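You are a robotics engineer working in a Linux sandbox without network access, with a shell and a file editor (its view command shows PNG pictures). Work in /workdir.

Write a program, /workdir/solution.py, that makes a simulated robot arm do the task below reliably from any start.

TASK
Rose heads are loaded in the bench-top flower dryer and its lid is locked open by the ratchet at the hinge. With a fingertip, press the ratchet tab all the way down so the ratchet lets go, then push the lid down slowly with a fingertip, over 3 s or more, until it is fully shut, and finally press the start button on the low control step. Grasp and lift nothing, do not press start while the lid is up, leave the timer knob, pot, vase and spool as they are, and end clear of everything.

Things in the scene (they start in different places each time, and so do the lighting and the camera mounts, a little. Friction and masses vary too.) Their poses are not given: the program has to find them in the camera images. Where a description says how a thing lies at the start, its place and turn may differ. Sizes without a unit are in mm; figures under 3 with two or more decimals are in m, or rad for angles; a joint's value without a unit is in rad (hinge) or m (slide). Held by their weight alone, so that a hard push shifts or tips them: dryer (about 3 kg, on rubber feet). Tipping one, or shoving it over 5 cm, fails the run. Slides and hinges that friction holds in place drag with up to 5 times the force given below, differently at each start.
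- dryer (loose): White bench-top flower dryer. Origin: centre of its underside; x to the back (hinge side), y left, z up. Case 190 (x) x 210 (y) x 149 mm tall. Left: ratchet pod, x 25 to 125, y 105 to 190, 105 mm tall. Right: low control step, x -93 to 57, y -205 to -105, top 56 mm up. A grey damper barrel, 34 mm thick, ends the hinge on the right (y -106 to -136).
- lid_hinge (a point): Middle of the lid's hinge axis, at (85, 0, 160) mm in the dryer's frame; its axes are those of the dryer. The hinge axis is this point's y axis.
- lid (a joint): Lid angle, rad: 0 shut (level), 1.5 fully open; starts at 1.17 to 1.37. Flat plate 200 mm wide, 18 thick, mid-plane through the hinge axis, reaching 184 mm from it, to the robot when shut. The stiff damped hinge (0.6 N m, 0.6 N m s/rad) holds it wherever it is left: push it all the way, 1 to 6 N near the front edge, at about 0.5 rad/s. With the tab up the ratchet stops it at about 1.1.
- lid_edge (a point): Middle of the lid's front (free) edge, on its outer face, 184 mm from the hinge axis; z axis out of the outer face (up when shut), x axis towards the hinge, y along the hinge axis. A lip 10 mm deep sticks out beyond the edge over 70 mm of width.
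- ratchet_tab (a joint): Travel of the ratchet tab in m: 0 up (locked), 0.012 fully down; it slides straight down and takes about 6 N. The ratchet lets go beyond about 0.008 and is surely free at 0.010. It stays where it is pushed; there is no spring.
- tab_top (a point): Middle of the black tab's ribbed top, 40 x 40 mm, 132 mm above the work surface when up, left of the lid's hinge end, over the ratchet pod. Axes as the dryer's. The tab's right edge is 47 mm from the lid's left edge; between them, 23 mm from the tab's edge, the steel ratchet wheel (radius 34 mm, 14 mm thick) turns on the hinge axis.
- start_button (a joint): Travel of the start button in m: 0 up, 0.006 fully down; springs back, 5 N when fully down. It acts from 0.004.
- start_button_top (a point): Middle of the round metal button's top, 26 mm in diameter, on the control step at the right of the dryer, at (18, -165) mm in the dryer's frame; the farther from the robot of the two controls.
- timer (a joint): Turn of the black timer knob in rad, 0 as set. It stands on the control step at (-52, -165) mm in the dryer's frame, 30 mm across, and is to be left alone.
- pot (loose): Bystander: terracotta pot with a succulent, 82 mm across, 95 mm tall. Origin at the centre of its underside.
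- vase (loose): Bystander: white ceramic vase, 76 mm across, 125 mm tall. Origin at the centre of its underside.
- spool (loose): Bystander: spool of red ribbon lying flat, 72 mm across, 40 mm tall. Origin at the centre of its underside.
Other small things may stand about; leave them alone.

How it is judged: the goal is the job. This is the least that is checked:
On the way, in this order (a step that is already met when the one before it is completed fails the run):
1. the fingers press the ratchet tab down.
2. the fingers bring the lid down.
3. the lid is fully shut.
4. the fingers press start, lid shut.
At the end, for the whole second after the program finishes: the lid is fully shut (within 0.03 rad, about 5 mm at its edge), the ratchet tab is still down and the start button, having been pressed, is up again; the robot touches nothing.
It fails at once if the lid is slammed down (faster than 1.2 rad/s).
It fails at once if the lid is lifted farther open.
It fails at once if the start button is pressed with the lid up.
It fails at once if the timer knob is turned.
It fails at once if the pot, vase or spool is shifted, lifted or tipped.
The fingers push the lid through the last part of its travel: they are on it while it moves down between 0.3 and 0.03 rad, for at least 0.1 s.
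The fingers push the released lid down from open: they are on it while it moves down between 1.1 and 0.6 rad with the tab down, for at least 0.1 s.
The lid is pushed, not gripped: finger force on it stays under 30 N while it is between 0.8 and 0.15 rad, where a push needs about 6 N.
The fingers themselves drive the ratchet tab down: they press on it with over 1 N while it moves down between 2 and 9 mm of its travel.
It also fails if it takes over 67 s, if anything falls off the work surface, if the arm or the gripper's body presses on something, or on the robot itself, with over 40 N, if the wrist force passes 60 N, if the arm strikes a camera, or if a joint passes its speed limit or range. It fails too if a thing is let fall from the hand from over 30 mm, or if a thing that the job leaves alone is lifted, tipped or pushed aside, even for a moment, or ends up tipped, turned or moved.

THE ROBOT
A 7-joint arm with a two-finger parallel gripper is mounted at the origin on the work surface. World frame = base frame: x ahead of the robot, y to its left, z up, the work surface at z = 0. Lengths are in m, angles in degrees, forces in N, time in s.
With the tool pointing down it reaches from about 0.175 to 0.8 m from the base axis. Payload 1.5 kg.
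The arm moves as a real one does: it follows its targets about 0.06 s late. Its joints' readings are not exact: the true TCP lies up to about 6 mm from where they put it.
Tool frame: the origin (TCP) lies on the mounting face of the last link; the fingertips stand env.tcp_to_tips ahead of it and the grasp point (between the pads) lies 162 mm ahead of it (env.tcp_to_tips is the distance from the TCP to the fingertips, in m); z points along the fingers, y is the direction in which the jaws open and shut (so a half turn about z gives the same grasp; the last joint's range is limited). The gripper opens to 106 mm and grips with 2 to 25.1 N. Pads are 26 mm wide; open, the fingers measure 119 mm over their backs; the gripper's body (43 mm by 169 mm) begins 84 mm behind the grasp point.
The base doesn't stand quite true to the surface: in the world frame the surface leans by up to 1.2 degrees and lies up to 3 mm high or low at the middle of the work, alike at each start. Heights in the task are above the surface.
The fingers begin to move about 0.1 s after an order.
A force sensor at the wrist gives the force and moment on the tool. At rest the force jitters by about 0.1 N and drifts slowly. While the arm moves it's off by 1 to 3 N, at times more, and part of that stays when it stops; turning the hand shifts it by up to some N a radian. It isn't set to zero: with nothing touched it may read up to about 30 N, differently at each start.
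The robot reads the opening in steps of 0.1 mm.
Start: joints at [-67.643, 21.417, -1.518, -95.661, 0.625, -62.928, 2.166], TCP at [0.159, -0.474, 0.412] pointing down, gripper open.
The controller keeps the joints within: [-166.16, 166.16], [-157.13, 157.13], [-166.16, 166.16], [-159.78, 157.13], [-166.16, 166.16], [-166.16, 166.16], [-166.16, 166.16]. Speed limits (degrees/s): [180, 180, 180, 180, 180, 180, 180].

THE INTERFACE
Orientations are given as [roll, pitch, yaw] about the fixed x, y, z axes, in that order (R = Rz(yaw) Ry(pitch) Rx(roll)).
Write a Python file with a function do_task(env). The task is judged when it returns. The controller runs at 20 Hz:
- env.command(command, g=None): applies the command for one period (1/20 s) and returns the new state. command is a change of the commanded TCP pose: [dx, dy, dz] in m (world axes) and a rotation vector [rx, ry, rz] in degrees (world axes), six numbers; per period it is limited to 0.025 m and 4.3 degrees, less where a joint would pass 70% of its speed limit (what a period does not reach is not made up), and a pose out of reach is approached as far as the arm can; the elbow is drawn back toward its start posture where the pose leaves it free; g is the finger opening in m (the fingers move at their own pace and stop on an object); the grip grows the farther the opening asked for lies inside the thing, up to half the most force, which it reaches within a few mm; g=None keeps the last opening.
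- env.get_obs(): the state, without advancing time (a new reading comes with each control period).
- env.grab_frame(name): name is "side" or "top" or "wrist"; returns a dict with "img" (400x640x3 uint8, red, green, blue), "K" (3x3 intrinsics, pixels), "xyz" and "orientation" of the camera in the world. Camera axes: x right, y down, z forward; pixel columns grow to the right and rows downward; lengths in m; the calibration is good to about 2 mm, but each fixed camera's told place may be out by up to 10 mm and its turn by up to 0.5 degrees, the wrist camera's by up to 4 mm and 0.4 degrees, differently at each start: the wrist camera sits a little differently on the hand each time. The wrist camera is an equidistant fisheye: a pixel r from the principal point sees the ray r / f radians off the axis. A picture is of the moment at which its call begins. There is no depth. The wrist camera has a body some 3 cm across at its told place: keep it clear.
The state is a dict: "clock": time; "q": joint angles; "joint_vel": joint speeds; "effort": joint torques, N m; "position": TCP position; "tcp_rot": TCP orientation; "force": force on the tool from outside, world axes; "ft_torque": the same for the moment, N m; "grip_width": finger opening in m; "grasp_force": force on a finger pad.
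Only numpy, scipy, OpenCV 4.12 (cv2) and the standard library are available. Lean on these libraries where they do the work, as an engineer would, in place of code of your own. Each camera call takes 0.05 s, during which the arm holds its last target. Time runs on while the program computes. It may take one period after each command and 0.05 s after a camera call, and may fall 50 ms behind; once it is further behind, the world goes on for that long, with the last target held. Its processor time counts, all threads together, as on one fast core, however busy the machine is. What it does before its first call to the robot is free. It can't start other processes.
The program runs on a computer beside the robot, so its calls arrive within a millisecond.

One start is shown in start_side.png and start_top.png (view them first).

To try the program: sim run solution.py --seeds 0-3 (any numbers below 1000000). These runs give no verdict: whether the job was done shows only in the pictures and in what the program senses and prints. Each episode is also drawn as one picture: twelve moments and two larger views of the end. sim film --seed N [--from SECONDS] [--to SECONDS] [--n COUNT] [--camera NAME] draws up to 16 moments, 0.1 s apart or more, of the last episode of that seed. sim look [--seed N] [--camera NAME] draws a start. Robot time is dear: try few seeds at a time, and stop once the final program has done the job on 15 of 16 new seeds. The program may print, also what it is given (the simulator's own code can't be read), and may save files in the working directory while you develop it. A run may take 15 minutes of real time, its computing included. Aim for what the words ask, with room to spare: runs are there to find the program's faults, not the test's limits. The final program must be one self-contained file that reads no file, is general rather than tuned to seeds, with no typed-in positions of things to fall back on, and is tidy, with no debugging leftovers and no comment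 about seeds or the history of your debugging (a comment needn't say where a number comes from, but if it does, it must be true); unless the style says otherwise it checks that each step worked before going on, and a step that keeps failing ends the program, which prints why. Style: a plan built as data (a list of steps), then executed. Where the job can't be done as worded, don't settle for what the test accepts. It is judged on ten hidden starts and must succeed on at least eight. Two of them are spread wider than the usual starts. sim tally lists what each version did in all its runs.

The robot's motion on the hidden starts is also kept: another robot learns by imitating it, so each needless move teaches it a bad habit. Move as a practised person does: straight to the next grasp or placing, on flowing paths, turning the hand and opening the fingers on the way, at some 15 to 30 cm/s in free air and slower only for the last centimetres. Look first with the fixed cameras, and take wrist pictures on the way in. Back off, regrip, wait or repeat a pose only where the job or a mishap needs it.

View /workdir/start_side.png

View /workdir/start_top.png

```bash
cd /workdir; ls -la; sim --help; sim run --help; sim look --help; sim film --help; nproc; python3 -c "import cv2,scipy;print(cv2.__version__,scipy.__version__)"
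```

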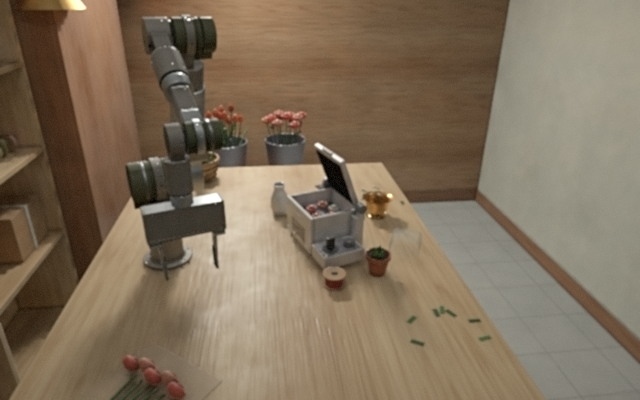

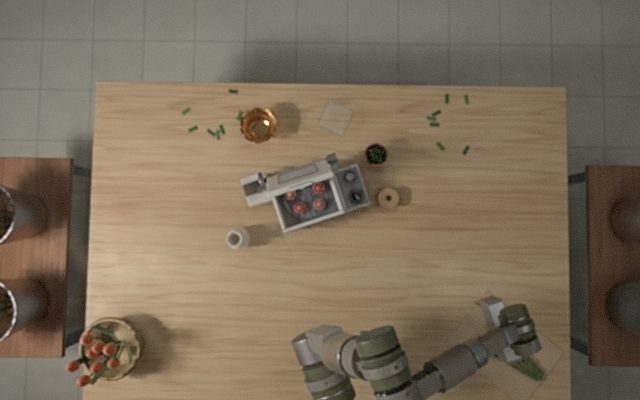

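```text
total 660
drwxr-xr-x  3 agent agent   4096 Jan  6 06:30 .
drwxr-xr-x 23 root  root    4096 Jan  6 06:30 ..
drwxr-xr-x  2 agent agent   4096 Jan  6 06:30 pics
-rw-r--r--  1 agent agent 319486 Jan  1  1970 start_side.png
-rw-r--r--  1 agent agent 343469 Jan  1  1970 start_top.png
usage: sim [-h] {run,look,film,tally} ...

positional arguments:
  {run,look,film,tally}

options:
  -h, --help            show this help message and exit
usage: sim run [-h] [--seeds SEEDS] [--film] program

positional arguments:
  program

options:
  -h, --help     show this help message and exit
  --seeds SEEDS
  --film
usage: sim look [-h] [--seed SEED] [--camera CAMERA]

options:
  -h, --help       show this help message and exit
  --seed SEED
  --camera CAMERA
usage: sim film [-h] [--seed SEED] [--from START] [--to STOP] [--n N]
                [--camera CAMERA]

options:
  -h, --help       show this help message and exit
  --seed SEED
  --from START
  --to STOP
  --n N
  --camera CAMERA
4
4.12.0 1.16.1
```

```bash
cd /workdir; for s in 0 1 2 3 4 5; do sim look --seed $s --camera top; done; sim look --seed 0 --camera side; sim look --seed 0 --camera wrist; sim look --seed 1; ls pics; sim tally
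```

```text
picture: /workdir/pics/look_1.png
picture: /workdir/pics/look_2.png
picture: /workdir/pics/look_3.png
picture: /workdir/pics/look_4.png
picture: /workdir/pics/look_5.png
picture: /workdir/pics/look_6.png
picture: /workdir/pics/look_7.png
picture: /workdir/pics/look_8.png
picture: /workdir/pics/look_9.png
look_1.png
look_2.png
look_3.png
look_4.png
look_5.png
look_6.png
look_7.png
look_8.png
look_9.png
no runs yet
```

```bash
cd /workdir; python3 -c "
import cv2,numpy as np
ims=[cv2.imread(f'pics/look_{i}.png') for i in range(1,10)]
print([i.shape for i in ims])
cv2.imwrite('m.png',np.vstack([np.hstack(ims[i:i+2]) for i in (0,2,4,6)]))"
```

View /workdir/m.png

```text
[(400, 640, 3), (400, 640, 3), (400, 640, 3), (400, 640, 3), (400, 640, 3), (400, 640, 3), (400, 640, 3), (400, 640, 3), (400, 640, 3)]
```

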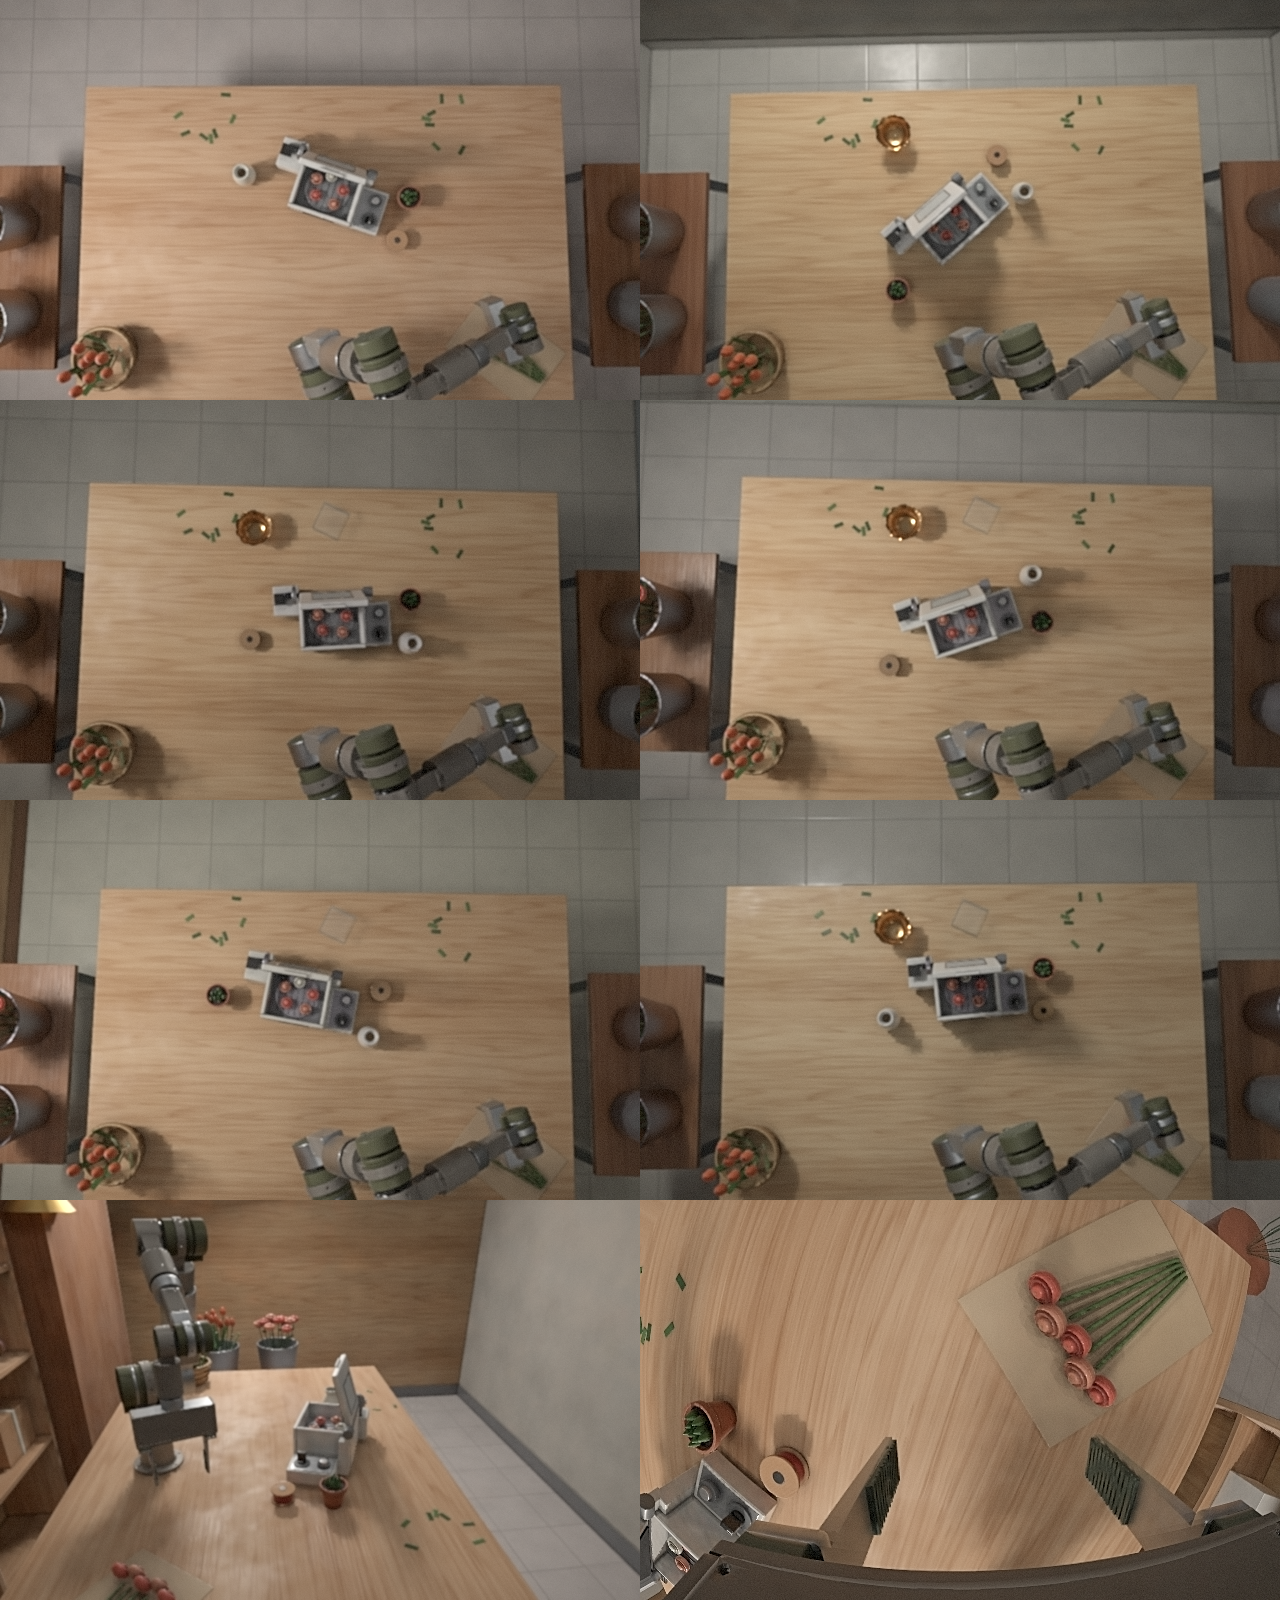

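```bash
cd /workdir; mkdir -p data; cat > grab.py <<'E'
import numpy as np, pickle, os, time
def do_task(env):
    o=env.get_obs(); print(o, env.tcp_to_tips, [a for a in dir(env) if not a.startswith('_')])
    d={n:env.grab_frame(n) for n in ('top','side','wrist')}
    for n in d: print(n,d[n]['K'].tolist() if hasattr(d[n]['K'],'tolist') else d[n]['K'],d[n]['xyz'],d[n]['orientation'])
    d['obs']=o
    pickle.dump(d,open('data/s_%d.pkl'%(time.time()*1000),'wb'))
E
time sim run grab.py --seeds 0-5; ls data pics
```

```text
seed 0: ran (1.45 s)
  peaks (forces smoothed over 0.04 s; joint_speed as a share of its limit): {'wrist_N': 0.08, 'joint_speed': 0.0}
  printed:
    {'clock': 0.0, 'q': array([-67.64325311,  21.41761749,  -1.44450861, -95.66552053,
             0.72829836, -62.94590885,   2.16899707]), 'joint_vel': array([-0.17952702, -0.02649399, -0.16474251,  0.03640646, -0.08008899,
            0.00576213,  0.02167238]), 'effort': array([-2.13756213e-01, -2.55785181e+01, -1.61939224e+00,  1.06425194e+01,
           -6.47392334e-01,  9.07318577e-02,  6.22343521e-03]), 'position': array([ 0.15932165, -0.47393738,  0.411554  ]), 'tcp_rot': array([-1.79879861e+02,  2.62468413e-02, -7.14884992e+01]), 'force': array([  5.10853951,   9.87766663, -16.54885814]), 'ft_torque': array([ 0.32485114, -0.01065591,  0.09189358]), 'grasp_force': 0.0, 'grip_width': 0.10602} 0.1732 ['Unreachable', 'command', 'get_obs', 'grab_frame', 'tcp_to_tips']
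    top [[494.5533406557254, 0.0, 321.273439767713], [0.0, 494.5533406557254, 197.34753113270725], [0.0, 0.0, 1.0]] [ 0.42323301 -0.00227824  1.73213721] [-175.74065885    0.50080007  -90.58462226]
    side [[458.7003821731859, 0.0, 318.49907956764736], [0.0, 458.7003821731859, 197.47585105842595], [0.0, 0.0, 1.0]] [ 0.34558344 -1.37942925  0.81379444] [-113.48000309   -0.16910251   -7.71929481]
    wrist [[309.70691628693146, 0.0, 320.9910140760302], [0.0, 309.70691628693146, 203.08990254198946], [0.0, 0.0, 1.0]] [ 0.19844028 -0.53388677  0.39143733] [ 1.65175440e+02  8.31228903e-02 -1.61584245e+02]
seed 1: ran (1.45 s)
  peaks (forces smoothed over 0.04 s; joint_speed as a share of its limit): {'wrist_N': 0.08, 'joint_speed': 0.0}
  printed:
    {'clock': 0.0, 'q': array([-67.64129616,  21.41941094,  -1.44723774, -95.66746846,
             0.72885117, -62.94073263,   2.16512903]), 'joint_vel': array([-0.17427778, -0.01316282, -0.09625607,  0.06746066, -0.07558302,
           -0.02148549,  0.03195659]), 'effort': array([-2.12868745e-01, -2.55719145e+01, -1.61621764e+00,  1.06503802e+01,
           -6.41509927e-01,  9.32681046e-02,  6.12004052e-03]), 'position': array([ 0.15932033, -0.47393924,  0.41152897]), 'tcp_rot': array([-1.79880371e+02,  2.47539529e-02, -7.14854956e+01]), 'force': array([ 1.48726318, -9.37456337, -4.26621085]), 'ft_torque': array([ 0.02634808, -0.01359829,  0.02160757]), 'grasp_force': 0.0, 'grip_width': 0.10602} 0.1732 ['Unreachable', 'command', 'get_obs', 'grab_frame', 'tcp_to_tips']
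    top [[494.5533406557254, 0.0, 321.273439767713], [0.0, 494.5533406557254, 197.34753113270725], [0.0, 0.0, 1.0]] [0.40080896 0.00963243 1.75017174] [-175.32574075    0.89965013  -91.14700967]
    side [[458.7003821731859, 0.0, 318.49907956764736], [0.0, 458.7003821731859, 197.47585105842595], [0.0, 0.0, 1.0]] [ 0.34528596 -1.36565933  0.82882642] [-114.26745998    1.69669103   -8.65765683]
    wrist [[309.70691628693146, 0.0, 320.9910140760302], [0.0, 309.70691628693146, 203.08990254198946], [0.0, 0.0, 1.0]] [ 0.19844094 -0.53388664  0.39143982] [ 1.65175440e+02  8.31228903e-02 -1.61584245e+02]
seed 2: ran (1.45 s)
  peaks (forces smoothed over 0.04 s; joint_speed as a share of its limit): {'wrist_N': 0.08, 'joint_speed': 0.0}
  printed:
    {'clock': 0.0, 'q': array([-67.63866212,  21.41947792,  -1.44597912, -95.66570302,
             0.72672206, -62.93916263,   2.16643321]), 'joint_vel': array([-0.12125334,  0.00115953, -0.11350126,  0.01023664, -0.08001435,
           -0.03980164,  0.02086035]), 'effort': array([-2.13875344e-01, -2.55779759e+01, -1.62608725e+00,  1.06424473e+01,
           -6.45583206e-01,  9.11800350e-02, -9.19407420e-04]), 'position': array([ 0.1593525 , -0.47394589,  0.41153909]), 'tcp_rot': array([-1.79881676e+02,  2.14480912e-02, -7.14820123e+01]), 'force': array([ -0.38142433,  -3.60690948, -14.19057764]), 'ft_torque': array([ 0.07834494, -0.21113871,  0.05016795]), 'grasp_force': 0.0, 'grip_width': 0.10602} 0.1732 ['Unreachable', 'command', 'get_obs', 'grab_frame', 'tcp_to_tips']
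    top [[494.5533406557254, 0.0, 321.273439767713], [0.0, 494.5533406557254, 197.34753113270725], [0.0, 0.0, 1.0]] [0.41576086 0.02458069 1.76006941] [-175.34942365   -0.51101928  -89.19890266]
    side [[458.7003821731859, 0.0, 318.49907956764736], [0.0, 458.7003821731859, 197.47585105842595], [0.0, 0.0, 1.0]] [ 0.34270244 -1.35947912  0.85135491] [-115.01067242   -0.66850897   -8.27226208]
    wrist [[309.70691628693146, 0.0, 320.9910140760302], [0.0, 309.70691628693146, 203.08990254198946], [0.0, 0.0, 1.0]] [ 0.19844218 -0.53388289  0.39144193] [ 1.65175440e+02  8.31228903e-02 -1.61584245e+02]
seed 3: ran (1.45 s)
  peaks (forces smoothed over 0.04 s; joint_speed as a share of its limit): {'wrist_N': 0.08, 'joint_speed': 0.0}
  printed:
    {'clock': 0.0, 'q': array([-67.64056012,  21.4191258 ,  -1.4479337 , -95.66592542,
             0.73148501, -62.94176376,   2.16705029]), 'joint_vel': array([-0.13999092,  0.00824417, -0.14209747,  0.01859452, -0.09740559,
           -0.0705746 ,  0.01617915]), 'effort': array([-2.07170964e-01, -2.55751559e+01, -1.62263958e+00,  1.06364166e+01,
           -6.45754888e-01,  9.50129329e-02,  7.49824108e-03]), 'position': array([ 0.15932814, -0.47393967,  0.41153907]), 'tcp_rot': array([-1.79878235e+02,  2.40365257e-02, -7.14885103e+01]), 'force': array([ 4.64951252, -0.03730692,  0.39785296]), 'ft_torque': array([-0.00620043, -0.06335252,  0.03269045]), 'grasp_force': 0.0, 'grip_width': 0.10602} 0.1732 ['Unreachable', 'command', 'get_obs', 'grab_frame', 'tcp_to_tips']
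    top [[494.5533406557254, 0.0, 321.273439767713], [0.0, 494.5533406557254, 197.34753113270725], [0.0, 0.0, 1.0]] [0.4283251  0.00803168 1.75995723] [-176.77639174    0.73119868  -88.65102115]
    side [[458.7003821731859, 0.0, 318.49907956764736], [0.0, 458.7003821731859, 197.47585105842595], [0.0, 0.0, 1.0]] [ 0.32504499 -1.35176656  0.81667479] [-113.94667697   -0.4971804    -8.26780597]
    wrist [[309.70691628693146, 0.0, 320.9910140760302], [0.0, 309.70691628693146, 203.08990254198946], [0.0, 0.0, 1.0]] [ 0.19844092 -0.5338856   0.39143896] [ 1.65175440e+02  8.31228903e-02 -1.61584245e+02]
seed 4: ran (1.45 s)
  peaks (forces smoothed over 0.04 s; joint_speed as a share of its limit): {'wrist_N': 0.08, 'joint_speed': 0.0}
  printed:
    {'clock': 0.0, 'q': array([-67.64083498,  21.41949333,  -1.44653172, -95.66435627,
             0.72925939, -62.94189716,   2.16280362]), 'joint_vel': array([-0.15400906, -0.02756801, -0.15149332,  0.04487244, -0.08363811,
           -0.05592382,  0.01608608]), 'effort': array([-2.11505526e-01, -2.55833202e+01, -1.62505275e+00,  1.06436584e+01,
           -6.48758949e-01,  9.98735463e-02, -2.51912985e-03]), 'position': array([ 0.15933553, -0.4739501 ,  0.41154538]), 'tcp_rot': array([-1.79879664e+02,  2.29172778e-02, -7.14822061e+01]), 'force': array([-11.55048235,  -0.94912823,  -3.50357947]), 'ft_torque': array([-0.04310764,  0.31334079,  0.09800323]), 'grasp_force': 0.0, 'grip_width': 0.10602} 0.1732 ['Unreachable', 'command', 'get_obs', 'grab_frame', 'tcp_to_tips']
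    top [[494.5533406557254, 0.0, 321.273439767713], [0.0, 494.5533406557254, 197.34753113270725], [0.0, 0.0, 1.0]] [ 0.40268787 -0.00406628  1.75167832] [-175.16501066    1.20665641  -89.46232083]
    side [[458.7003821731859, 0.0, 318.49907956764736], [0.0, 458.7003821731859, 197.47585105842595], [0.0, 0.0, 1.0]] [ 0.36075783 -1.39431843  0.84318229] [-114.08253677    0.20264331   -6.0263635 ]
    wrist [[309.70691628693146, 0.0, 320.9910140760302], [0.0, 309.70691628693146, 203.08990254198946], [0.0, 0.0, 1.0]] [ 0.19844075 -0.53388784  0.39144003] [ 1.65175440e+02  8.31228903e-02 -1.61584245e+02]
seed 5: ran (1.45 s)
  peaks (forces smoothed over 0.04 s; joint_speed as a share of its limit): {'wrist_N': 0.08, 'joint_speed': 0.0}
  printed:
    {'clock': 0.0, 'q': array([-67.6404127 ,  21.4174183 ,  -1.44704057, -95.66890972,
             0.72963114, -62.94435609,   2.1622109 ]), 'joint_vel': array([-0.16123714, -0.04344726, -0.1240976 ,  0.03584687, -0.08158278,
           -0.09400719, -0.00472635]), 'effort': array([-2.08751179e-01, -2.55849241e+01, -1.61900045e+00,  1.06333770e+01,
           -6.49950586e-01,  8.95400404e-02,  8.91826648e-03]), 'position': array([ 0.15932296, -0.47391616,  0.41153726]), 'tcp_rot': array([-1.79879670e+02,  2.78521835e-02, -7.14818708e+01]), 'force': array([  2.28489809, -11.62704899,  -2.26456165]), 'ft_torque': array([-0.78559411, -0.08142805, -0.35885661]), 'grasp_force': 0.0, 'grip_width': 0.10602} 0.1732 ['Unreachable', 'command', 'get_obs', 'grab_frame', 'tcp_to_tips']
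    top [[494.5533406557254, 0.0, 321.273439767713], [0.0, 494.5533406557254, 197.34753113270725], [0.0, 0.0, 1.0]] [0.41282385 0.02026064 1.74074224] [-175.88672777   -0.17974943  -91.08155107]
    side [[458.7003821731859, 0.0, 318.49907956764736], [0.0, 458.7003821731859, 197.47585105842595], [0.0, 0.0, 1.0]] [ 0.32612286 -1.36943573  0.83648629] [-113.32009286    1.48388651   -8.71057963]
    wrist [[309.70691628693146, 0.0, 320.9910140760302], [0.0, 309.70691628693146, 203.08990254198946], [0.0, 0.0, 1.0]] [ 0.1984418  -0.53388286  0.39144038] [ 1.65175440e+02  8.31228903e-02 -1.61584245e+02]
6 run
data:
s_1799217090820.pkl
s_1799217090845.pkl
s_1799217090873.pkl
s_1799217090966.pkl
s_1799217092573.pkl
s_1799217092608.pkl

pics:
look_1.png
look_2.png
look_3.png
look_4.png
look_5.png
look_6.png
look_7.png
look_8.png
look_9.png

real	0m4.253s
user	0m0.025s
sys	0m0.004s
```

```bash
cd /workdir; cat > v.py <<'E'
import pickle,glob,cv2,numpy as np
from scipy.spatial.transform import Rotation as R
fs=sorted(glob.glob('data/s_*'))
rows=[]
for f in fs:
    d=pickle.load(open(f,'rb'))
    print(f,d['top']['xyz'])
    a=cv2.resize(d['top']['img'][120:280,220:420,::-1],None,fx=4,fy=4,interpolation=cv2.INTER_CUBIC)
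    b=cv2.resize(d['side']['img'][135:295,230:430,::-1],None,fx=4,fy=4,interpolation=cv2.INTER_CUBIC)
    rows.append(np.hstack([a,b]))
cv2.imwrite('m.png',np.vstack(rows[:3]));cv2.imwrite('m2.png',np.vstack(rows[3:]))
o=d['obs'];Rt=R.from_euler('xyz',o['tcp_rot'],degrees=True);Rc=R.from_euler('xyz',d['wrist']['orientation'],degrees=True)
print(Rt.inv().apply(d['wrist']['xyz']-o['position']),(Rt.inv()*Rc).as_matrix().round(3))
E
python3 v.py
```

View /workdir/m.png

View /workdir/m2.png

```text
data/s_1799217090820.pkl [0.41576086 0.02458069 1.76006941]
data/s_1799217090845.pkl [0.4283251  0.00803168 1.75995723]
data/s_1799217090873.pkl [ 0.42323301 -0.00227824  1.73213721]
data/s_1799217090966.pkl [0.40080896 0.00963243 1.75017174]
data/s_1799217092573.pkl [ 0.40268787 -0.00406628  1.75167832]
data/s_1799217092608.pkl [0.41282385 0.02026064 1.74074224]
[ 0.06929591 -0.01800551  0.02010106] [[-0.002 -0.967 -0.255]
 [ 1.    -0.002  0.   ]
 [-0.001 -0.255  0.967]]
```

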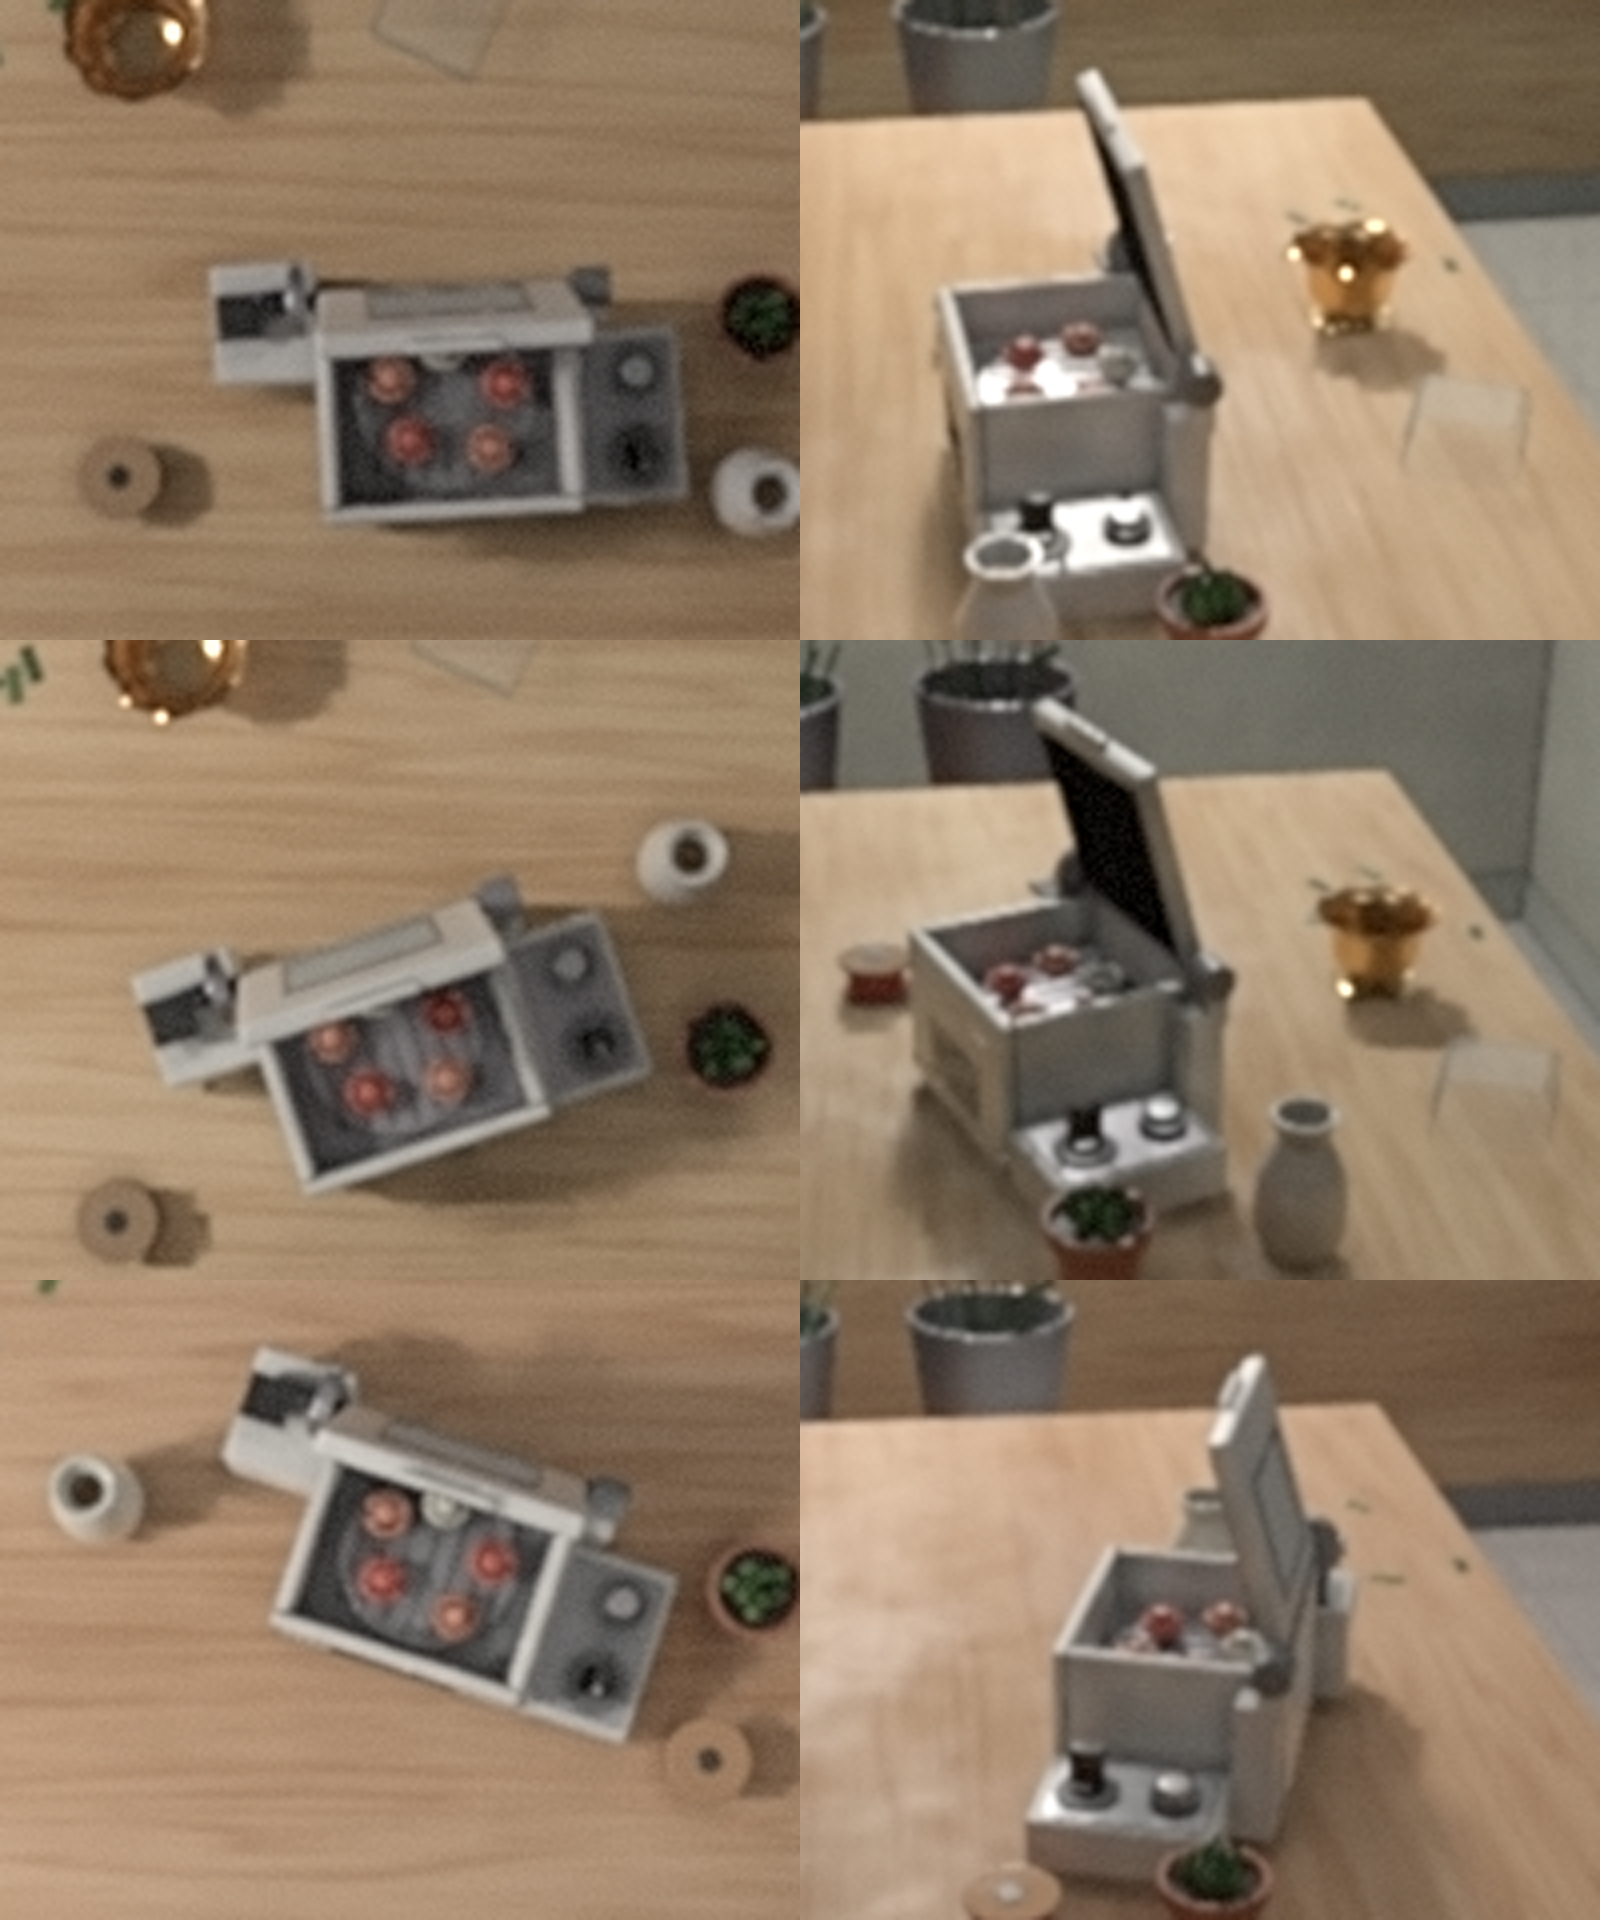

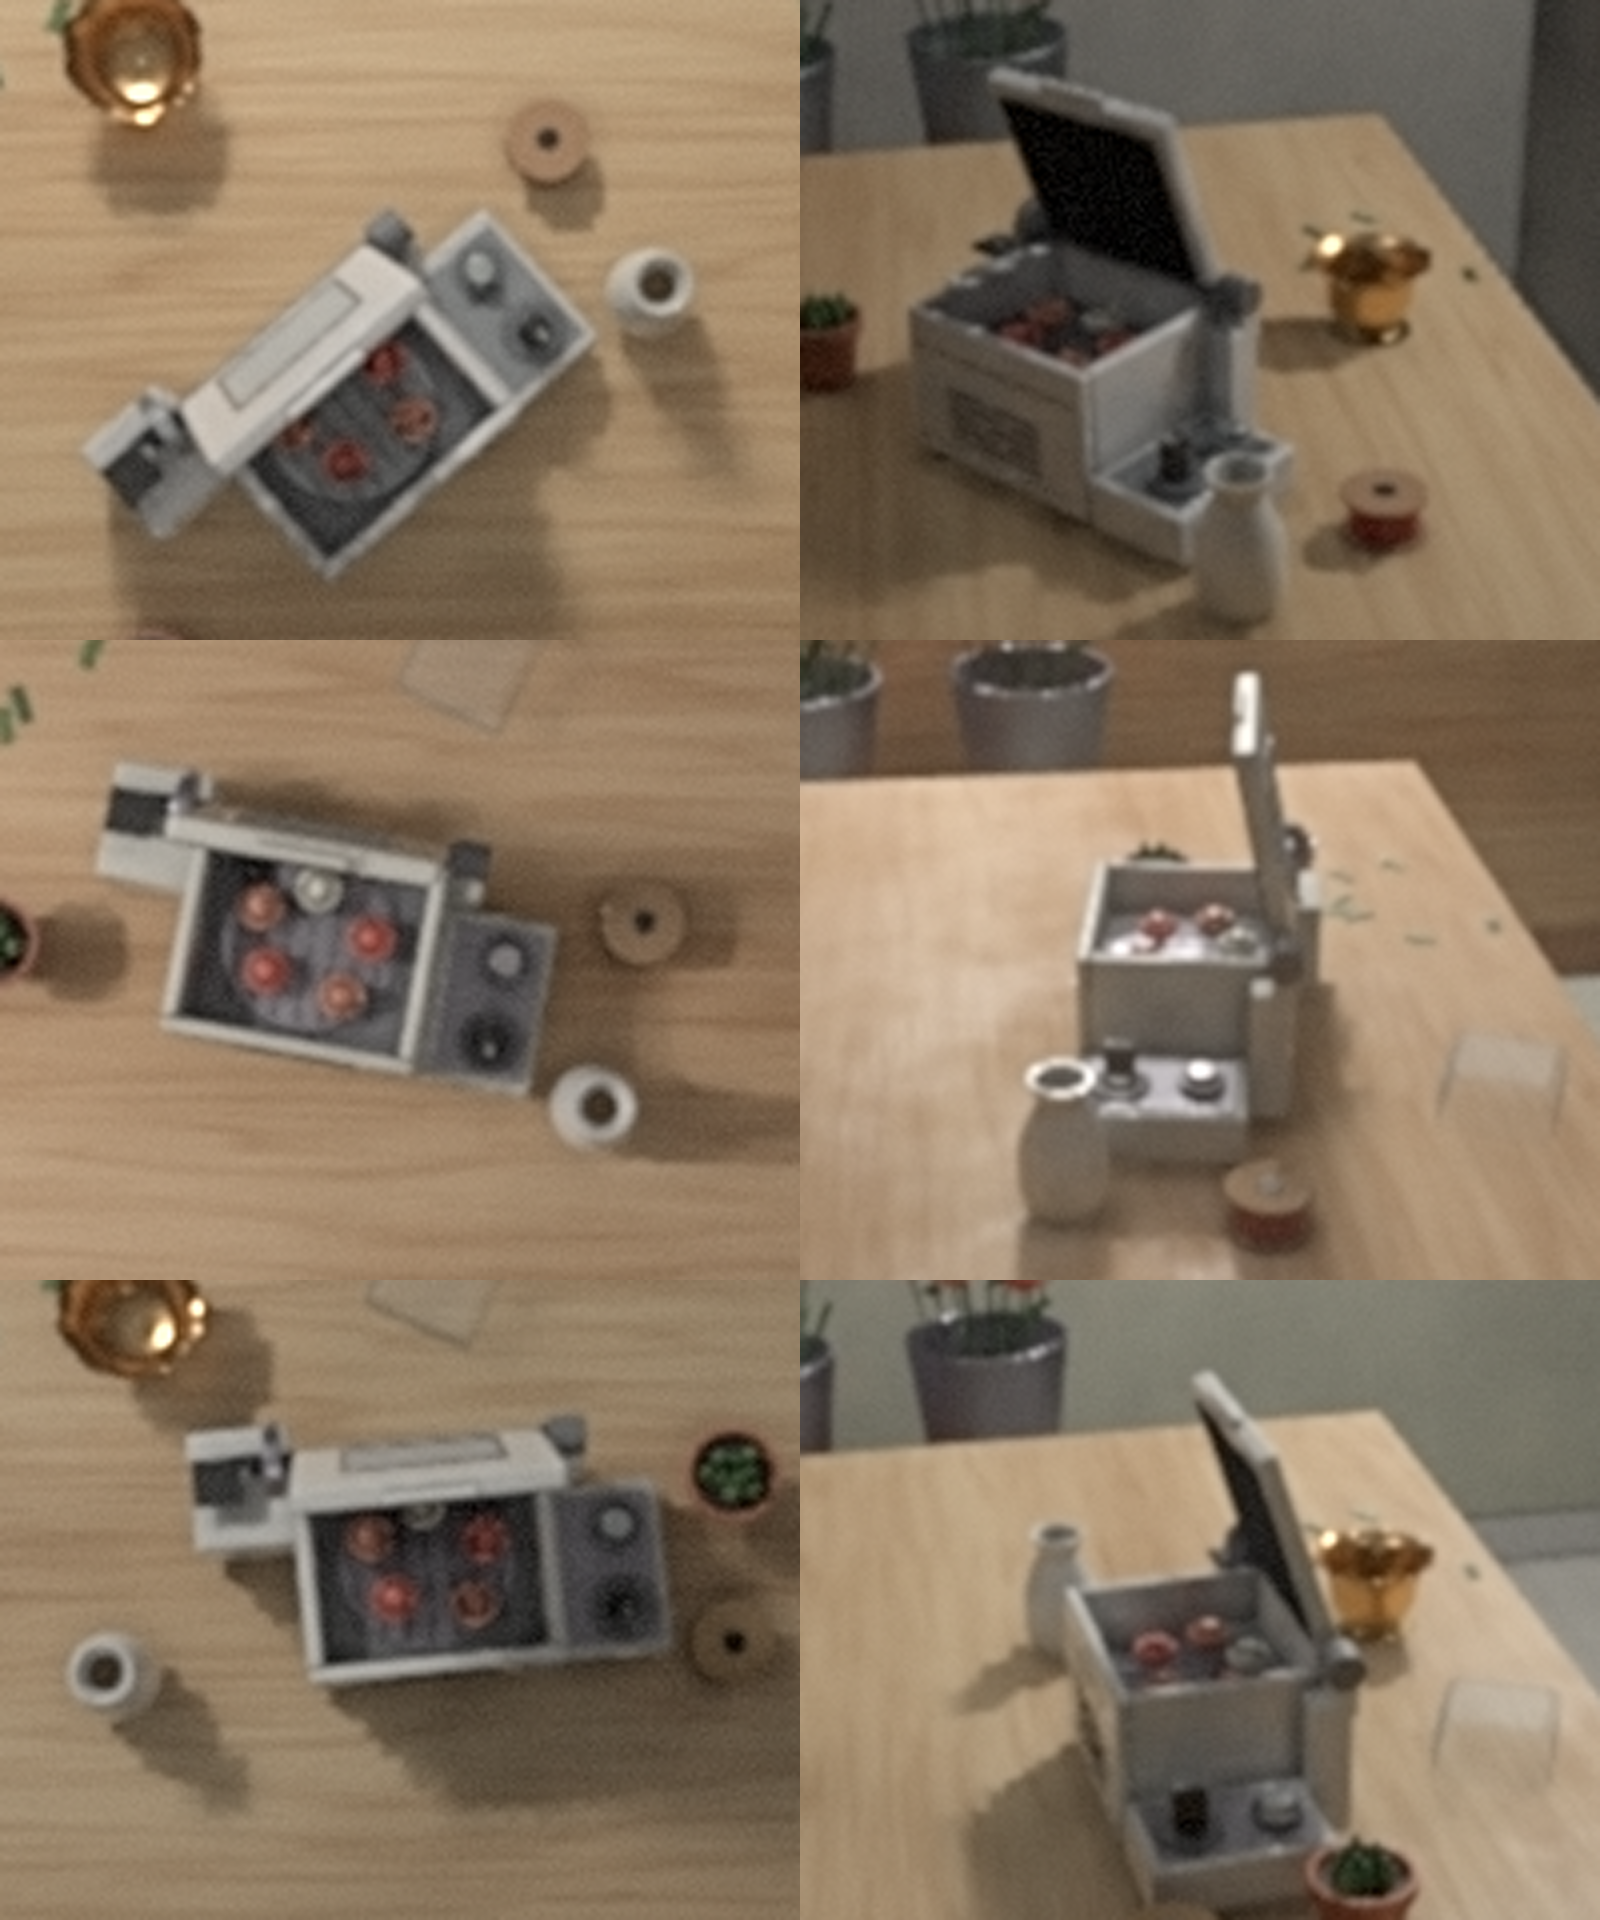

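```bash
cd /workdir; cat > c.py <<'E'
import pickle,glob,cv2,numpy as np,time
from scipy.spatial.transform import Rotation as R
def rot(rpy): return R.from_euler('xyz',rpy,degrees=True)
def project(fr,P,fish=False):
    c=(P-fr['xyz'])@rot(fr['orientation']).as_matrix(); K=np.asarray(fr['K'])
    if fish:
        r=np.hypot(c[...,0],c[...,1])+1e-9; uv=c[...,:2]*(np.arctan2(r,c[...,2])/r)[...,None]
    else: uv=c[...,:2]/c[...,2:]
    return uv*[K[0,0],K[1,1]]+K[:2,2]
def coarse(fr):
    cell=0.006
    xs=np.arange(0.1,0.98,cell); ys=np.arange(-0.6,0.6,cell)
    X,Y=np.meshgrid(xs,ys,indexing='ij')
    uv=project(fr,np.dstack([X,Y,np.full_like(X,0.12)])).astype(np.float32)
    im=cv2.remap(cv2.GaussianBlur(fr['img'],(0,0),0.8),uv,None,cv2.INTER_LINEAR).astype(np.float32)+4
    warm=np.log(im[...,0]/im[...,2]); wood=np.median(warm)
    grey=np.clip((wood-warm)/0.3,0,1)
    n=44; g=np.arange(-n,n+1)*cell; A,B=np.meshgrid(g,g,indexing='ij')
    best=[]
    for yaw in np.radians(np.arange(-90,91,5)):
        x=A*np.cos(yaw)+B*np.sin(yaw); y=-A*np.sin(yaw)+B*np.cos(yaw)
        m=((abs(x)<.095)&(abs(y)<.105))|((x>.025)&(x<.125)&(y>0)&(y<.19))|((x>-.093)&(x<.057)&(y<0)&(y>-.2))
        m=m.astype(np.float32); ring=cv2.dilate(m,np.ones((9,9)))-m
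        t=m/m.sum()-ring/ring.sum()
        s=cv2.filter2D(grey,-1,t,borderType=cv2.BORDER_REPLICATE)
        _,v,_,(j,i)=cv2.minMaxLoc(s); best.append((v,xs[i],ys[j],yaw))
    return max(best),grey
if __name__=='__main__':
    gs=[]
    for f in sorted(glob.glob('data/s_*')):
        d=pickle.load(open(f,'rb')); t=time.time(); b,g=coarse(d['top']); print(np.round(b,3),np.degrees(b[3]),time.time()-t); gs.append(g)
    cv2.imwrite('m.png',np.hstack(gs)*255)
E
python3 c.py
cat > ex.py <<'E'
import numpy as np, pickle, time
E
sed -n '1,/return max(best)/p' c.py >> ex.py
cat >> ex.py <<'E'
def do_task(env):
    fr={n:env.grab_frame(n) for n in ('top','side')}
    (v,x,y,yaw),_=coarse(fr['top']); D=R.from_euler('z',yaw); O=np.array([x,y,0])
    o=env.get_obs(); L=env.tcp_to_tips
    st=dict(p=o['position'].copy(),r=rot(o['tcp_rot'])); log=[]; pics=[]
    def go(tip,psi,tilt=(0,0),T=2,pic=True,mid=False):
        r1=D*R.from_rotvec([*tilt,0],degrees=True)*rot([180,0,psi]); p1=O+D.apply(tip)-r1.apply([0,0,L])
        p0,r0=st['p'],st['r']; w=(r1*r0.inv()).as_rotvec(); n=int(T*20)
        for k in range(1,n+1):
            s=k/n; s=s*s*(3-2*s); p=p0+(p1-p0)*s; r=R.from_rotvec(w*s)*r0
            o=env.command(np.r_[p-st['p'],(r*st['r'].inv()).as_rotvec(degrees=True)],0.0); st.update(p=p,r=r); log.append((p,r.as_quat(),o))
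            if mid and k==n//2: pics.append((env.grab_frame('wrist'),o))
        for k in range(5): o=env.command(np.zeros(6)); log.append((p,r.as_quat(),o))
        print(tip,(o['position']-p).round(4),o['q'].round(0),o['force'].round(1),o['grip_width'])
        if pic: pics.append((env.grab_frame('wrist'),o)); ext.append((env.grab_frame('side'),env.grab_frame('top'),o))
    ext=[]
    go([-.15,-.2,.36],0,T=3)
    go([-.12,0,.38],30,T=1.5,mid=True)
    go([-.05,.15,.40],90,T=2)
    go([.085,.19,.36],90,T=1.5)
    go([.085,.18,.22],90,tilt=(-8,0),T=1.5)
    go([.085,.17,.16],90,tilt=(-8,0),T=1)
    go([.085,.19,.42],90,T=1.8,pic=False)
    go([.1,0,.40],90,tilt=(0,20),T=2)
    go([.018,-.2,.42],90,T=2)
    go([.018,-.2,.3],90,tilt=(15,0),T=1.5)
    go([-.08,-.2,.25],0,T=2)
    go([-.03,-.2,.17],0,tilt=(15,0),T=1)
    pickle.dump(dict(fr=fr,log=log,pics=pics,ext=ext,pose=(x,y,yaw)),open('data/e_%d.pkl'%(time.time()*1000),'wb'))
E
```

View /workdir/m.png

```text
[ 0.721  0.472 -0.018  0.087] 5.0 0.059690237045288086
[0.718 0.436 0.042 0.349] 20.0 0.05714702606201172
[ 0.728  0.568 -0.006 -0.349] -20.0 0.05659818649291992
[0.74  0.448 0.084 0.698] 40.0 0.05537557601928711
[ 0.716  0.544  0.114 -0.175] -10.0 0.0557398796081543
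[0.701 0.55  0.    0.087] 5.0 0.05543088912963867
[ WARN:0@0.522] global loadsave.cpp:1063 imwrite_ Unsupported depth image for selected encoder is fallbacked to CV_8U.
```

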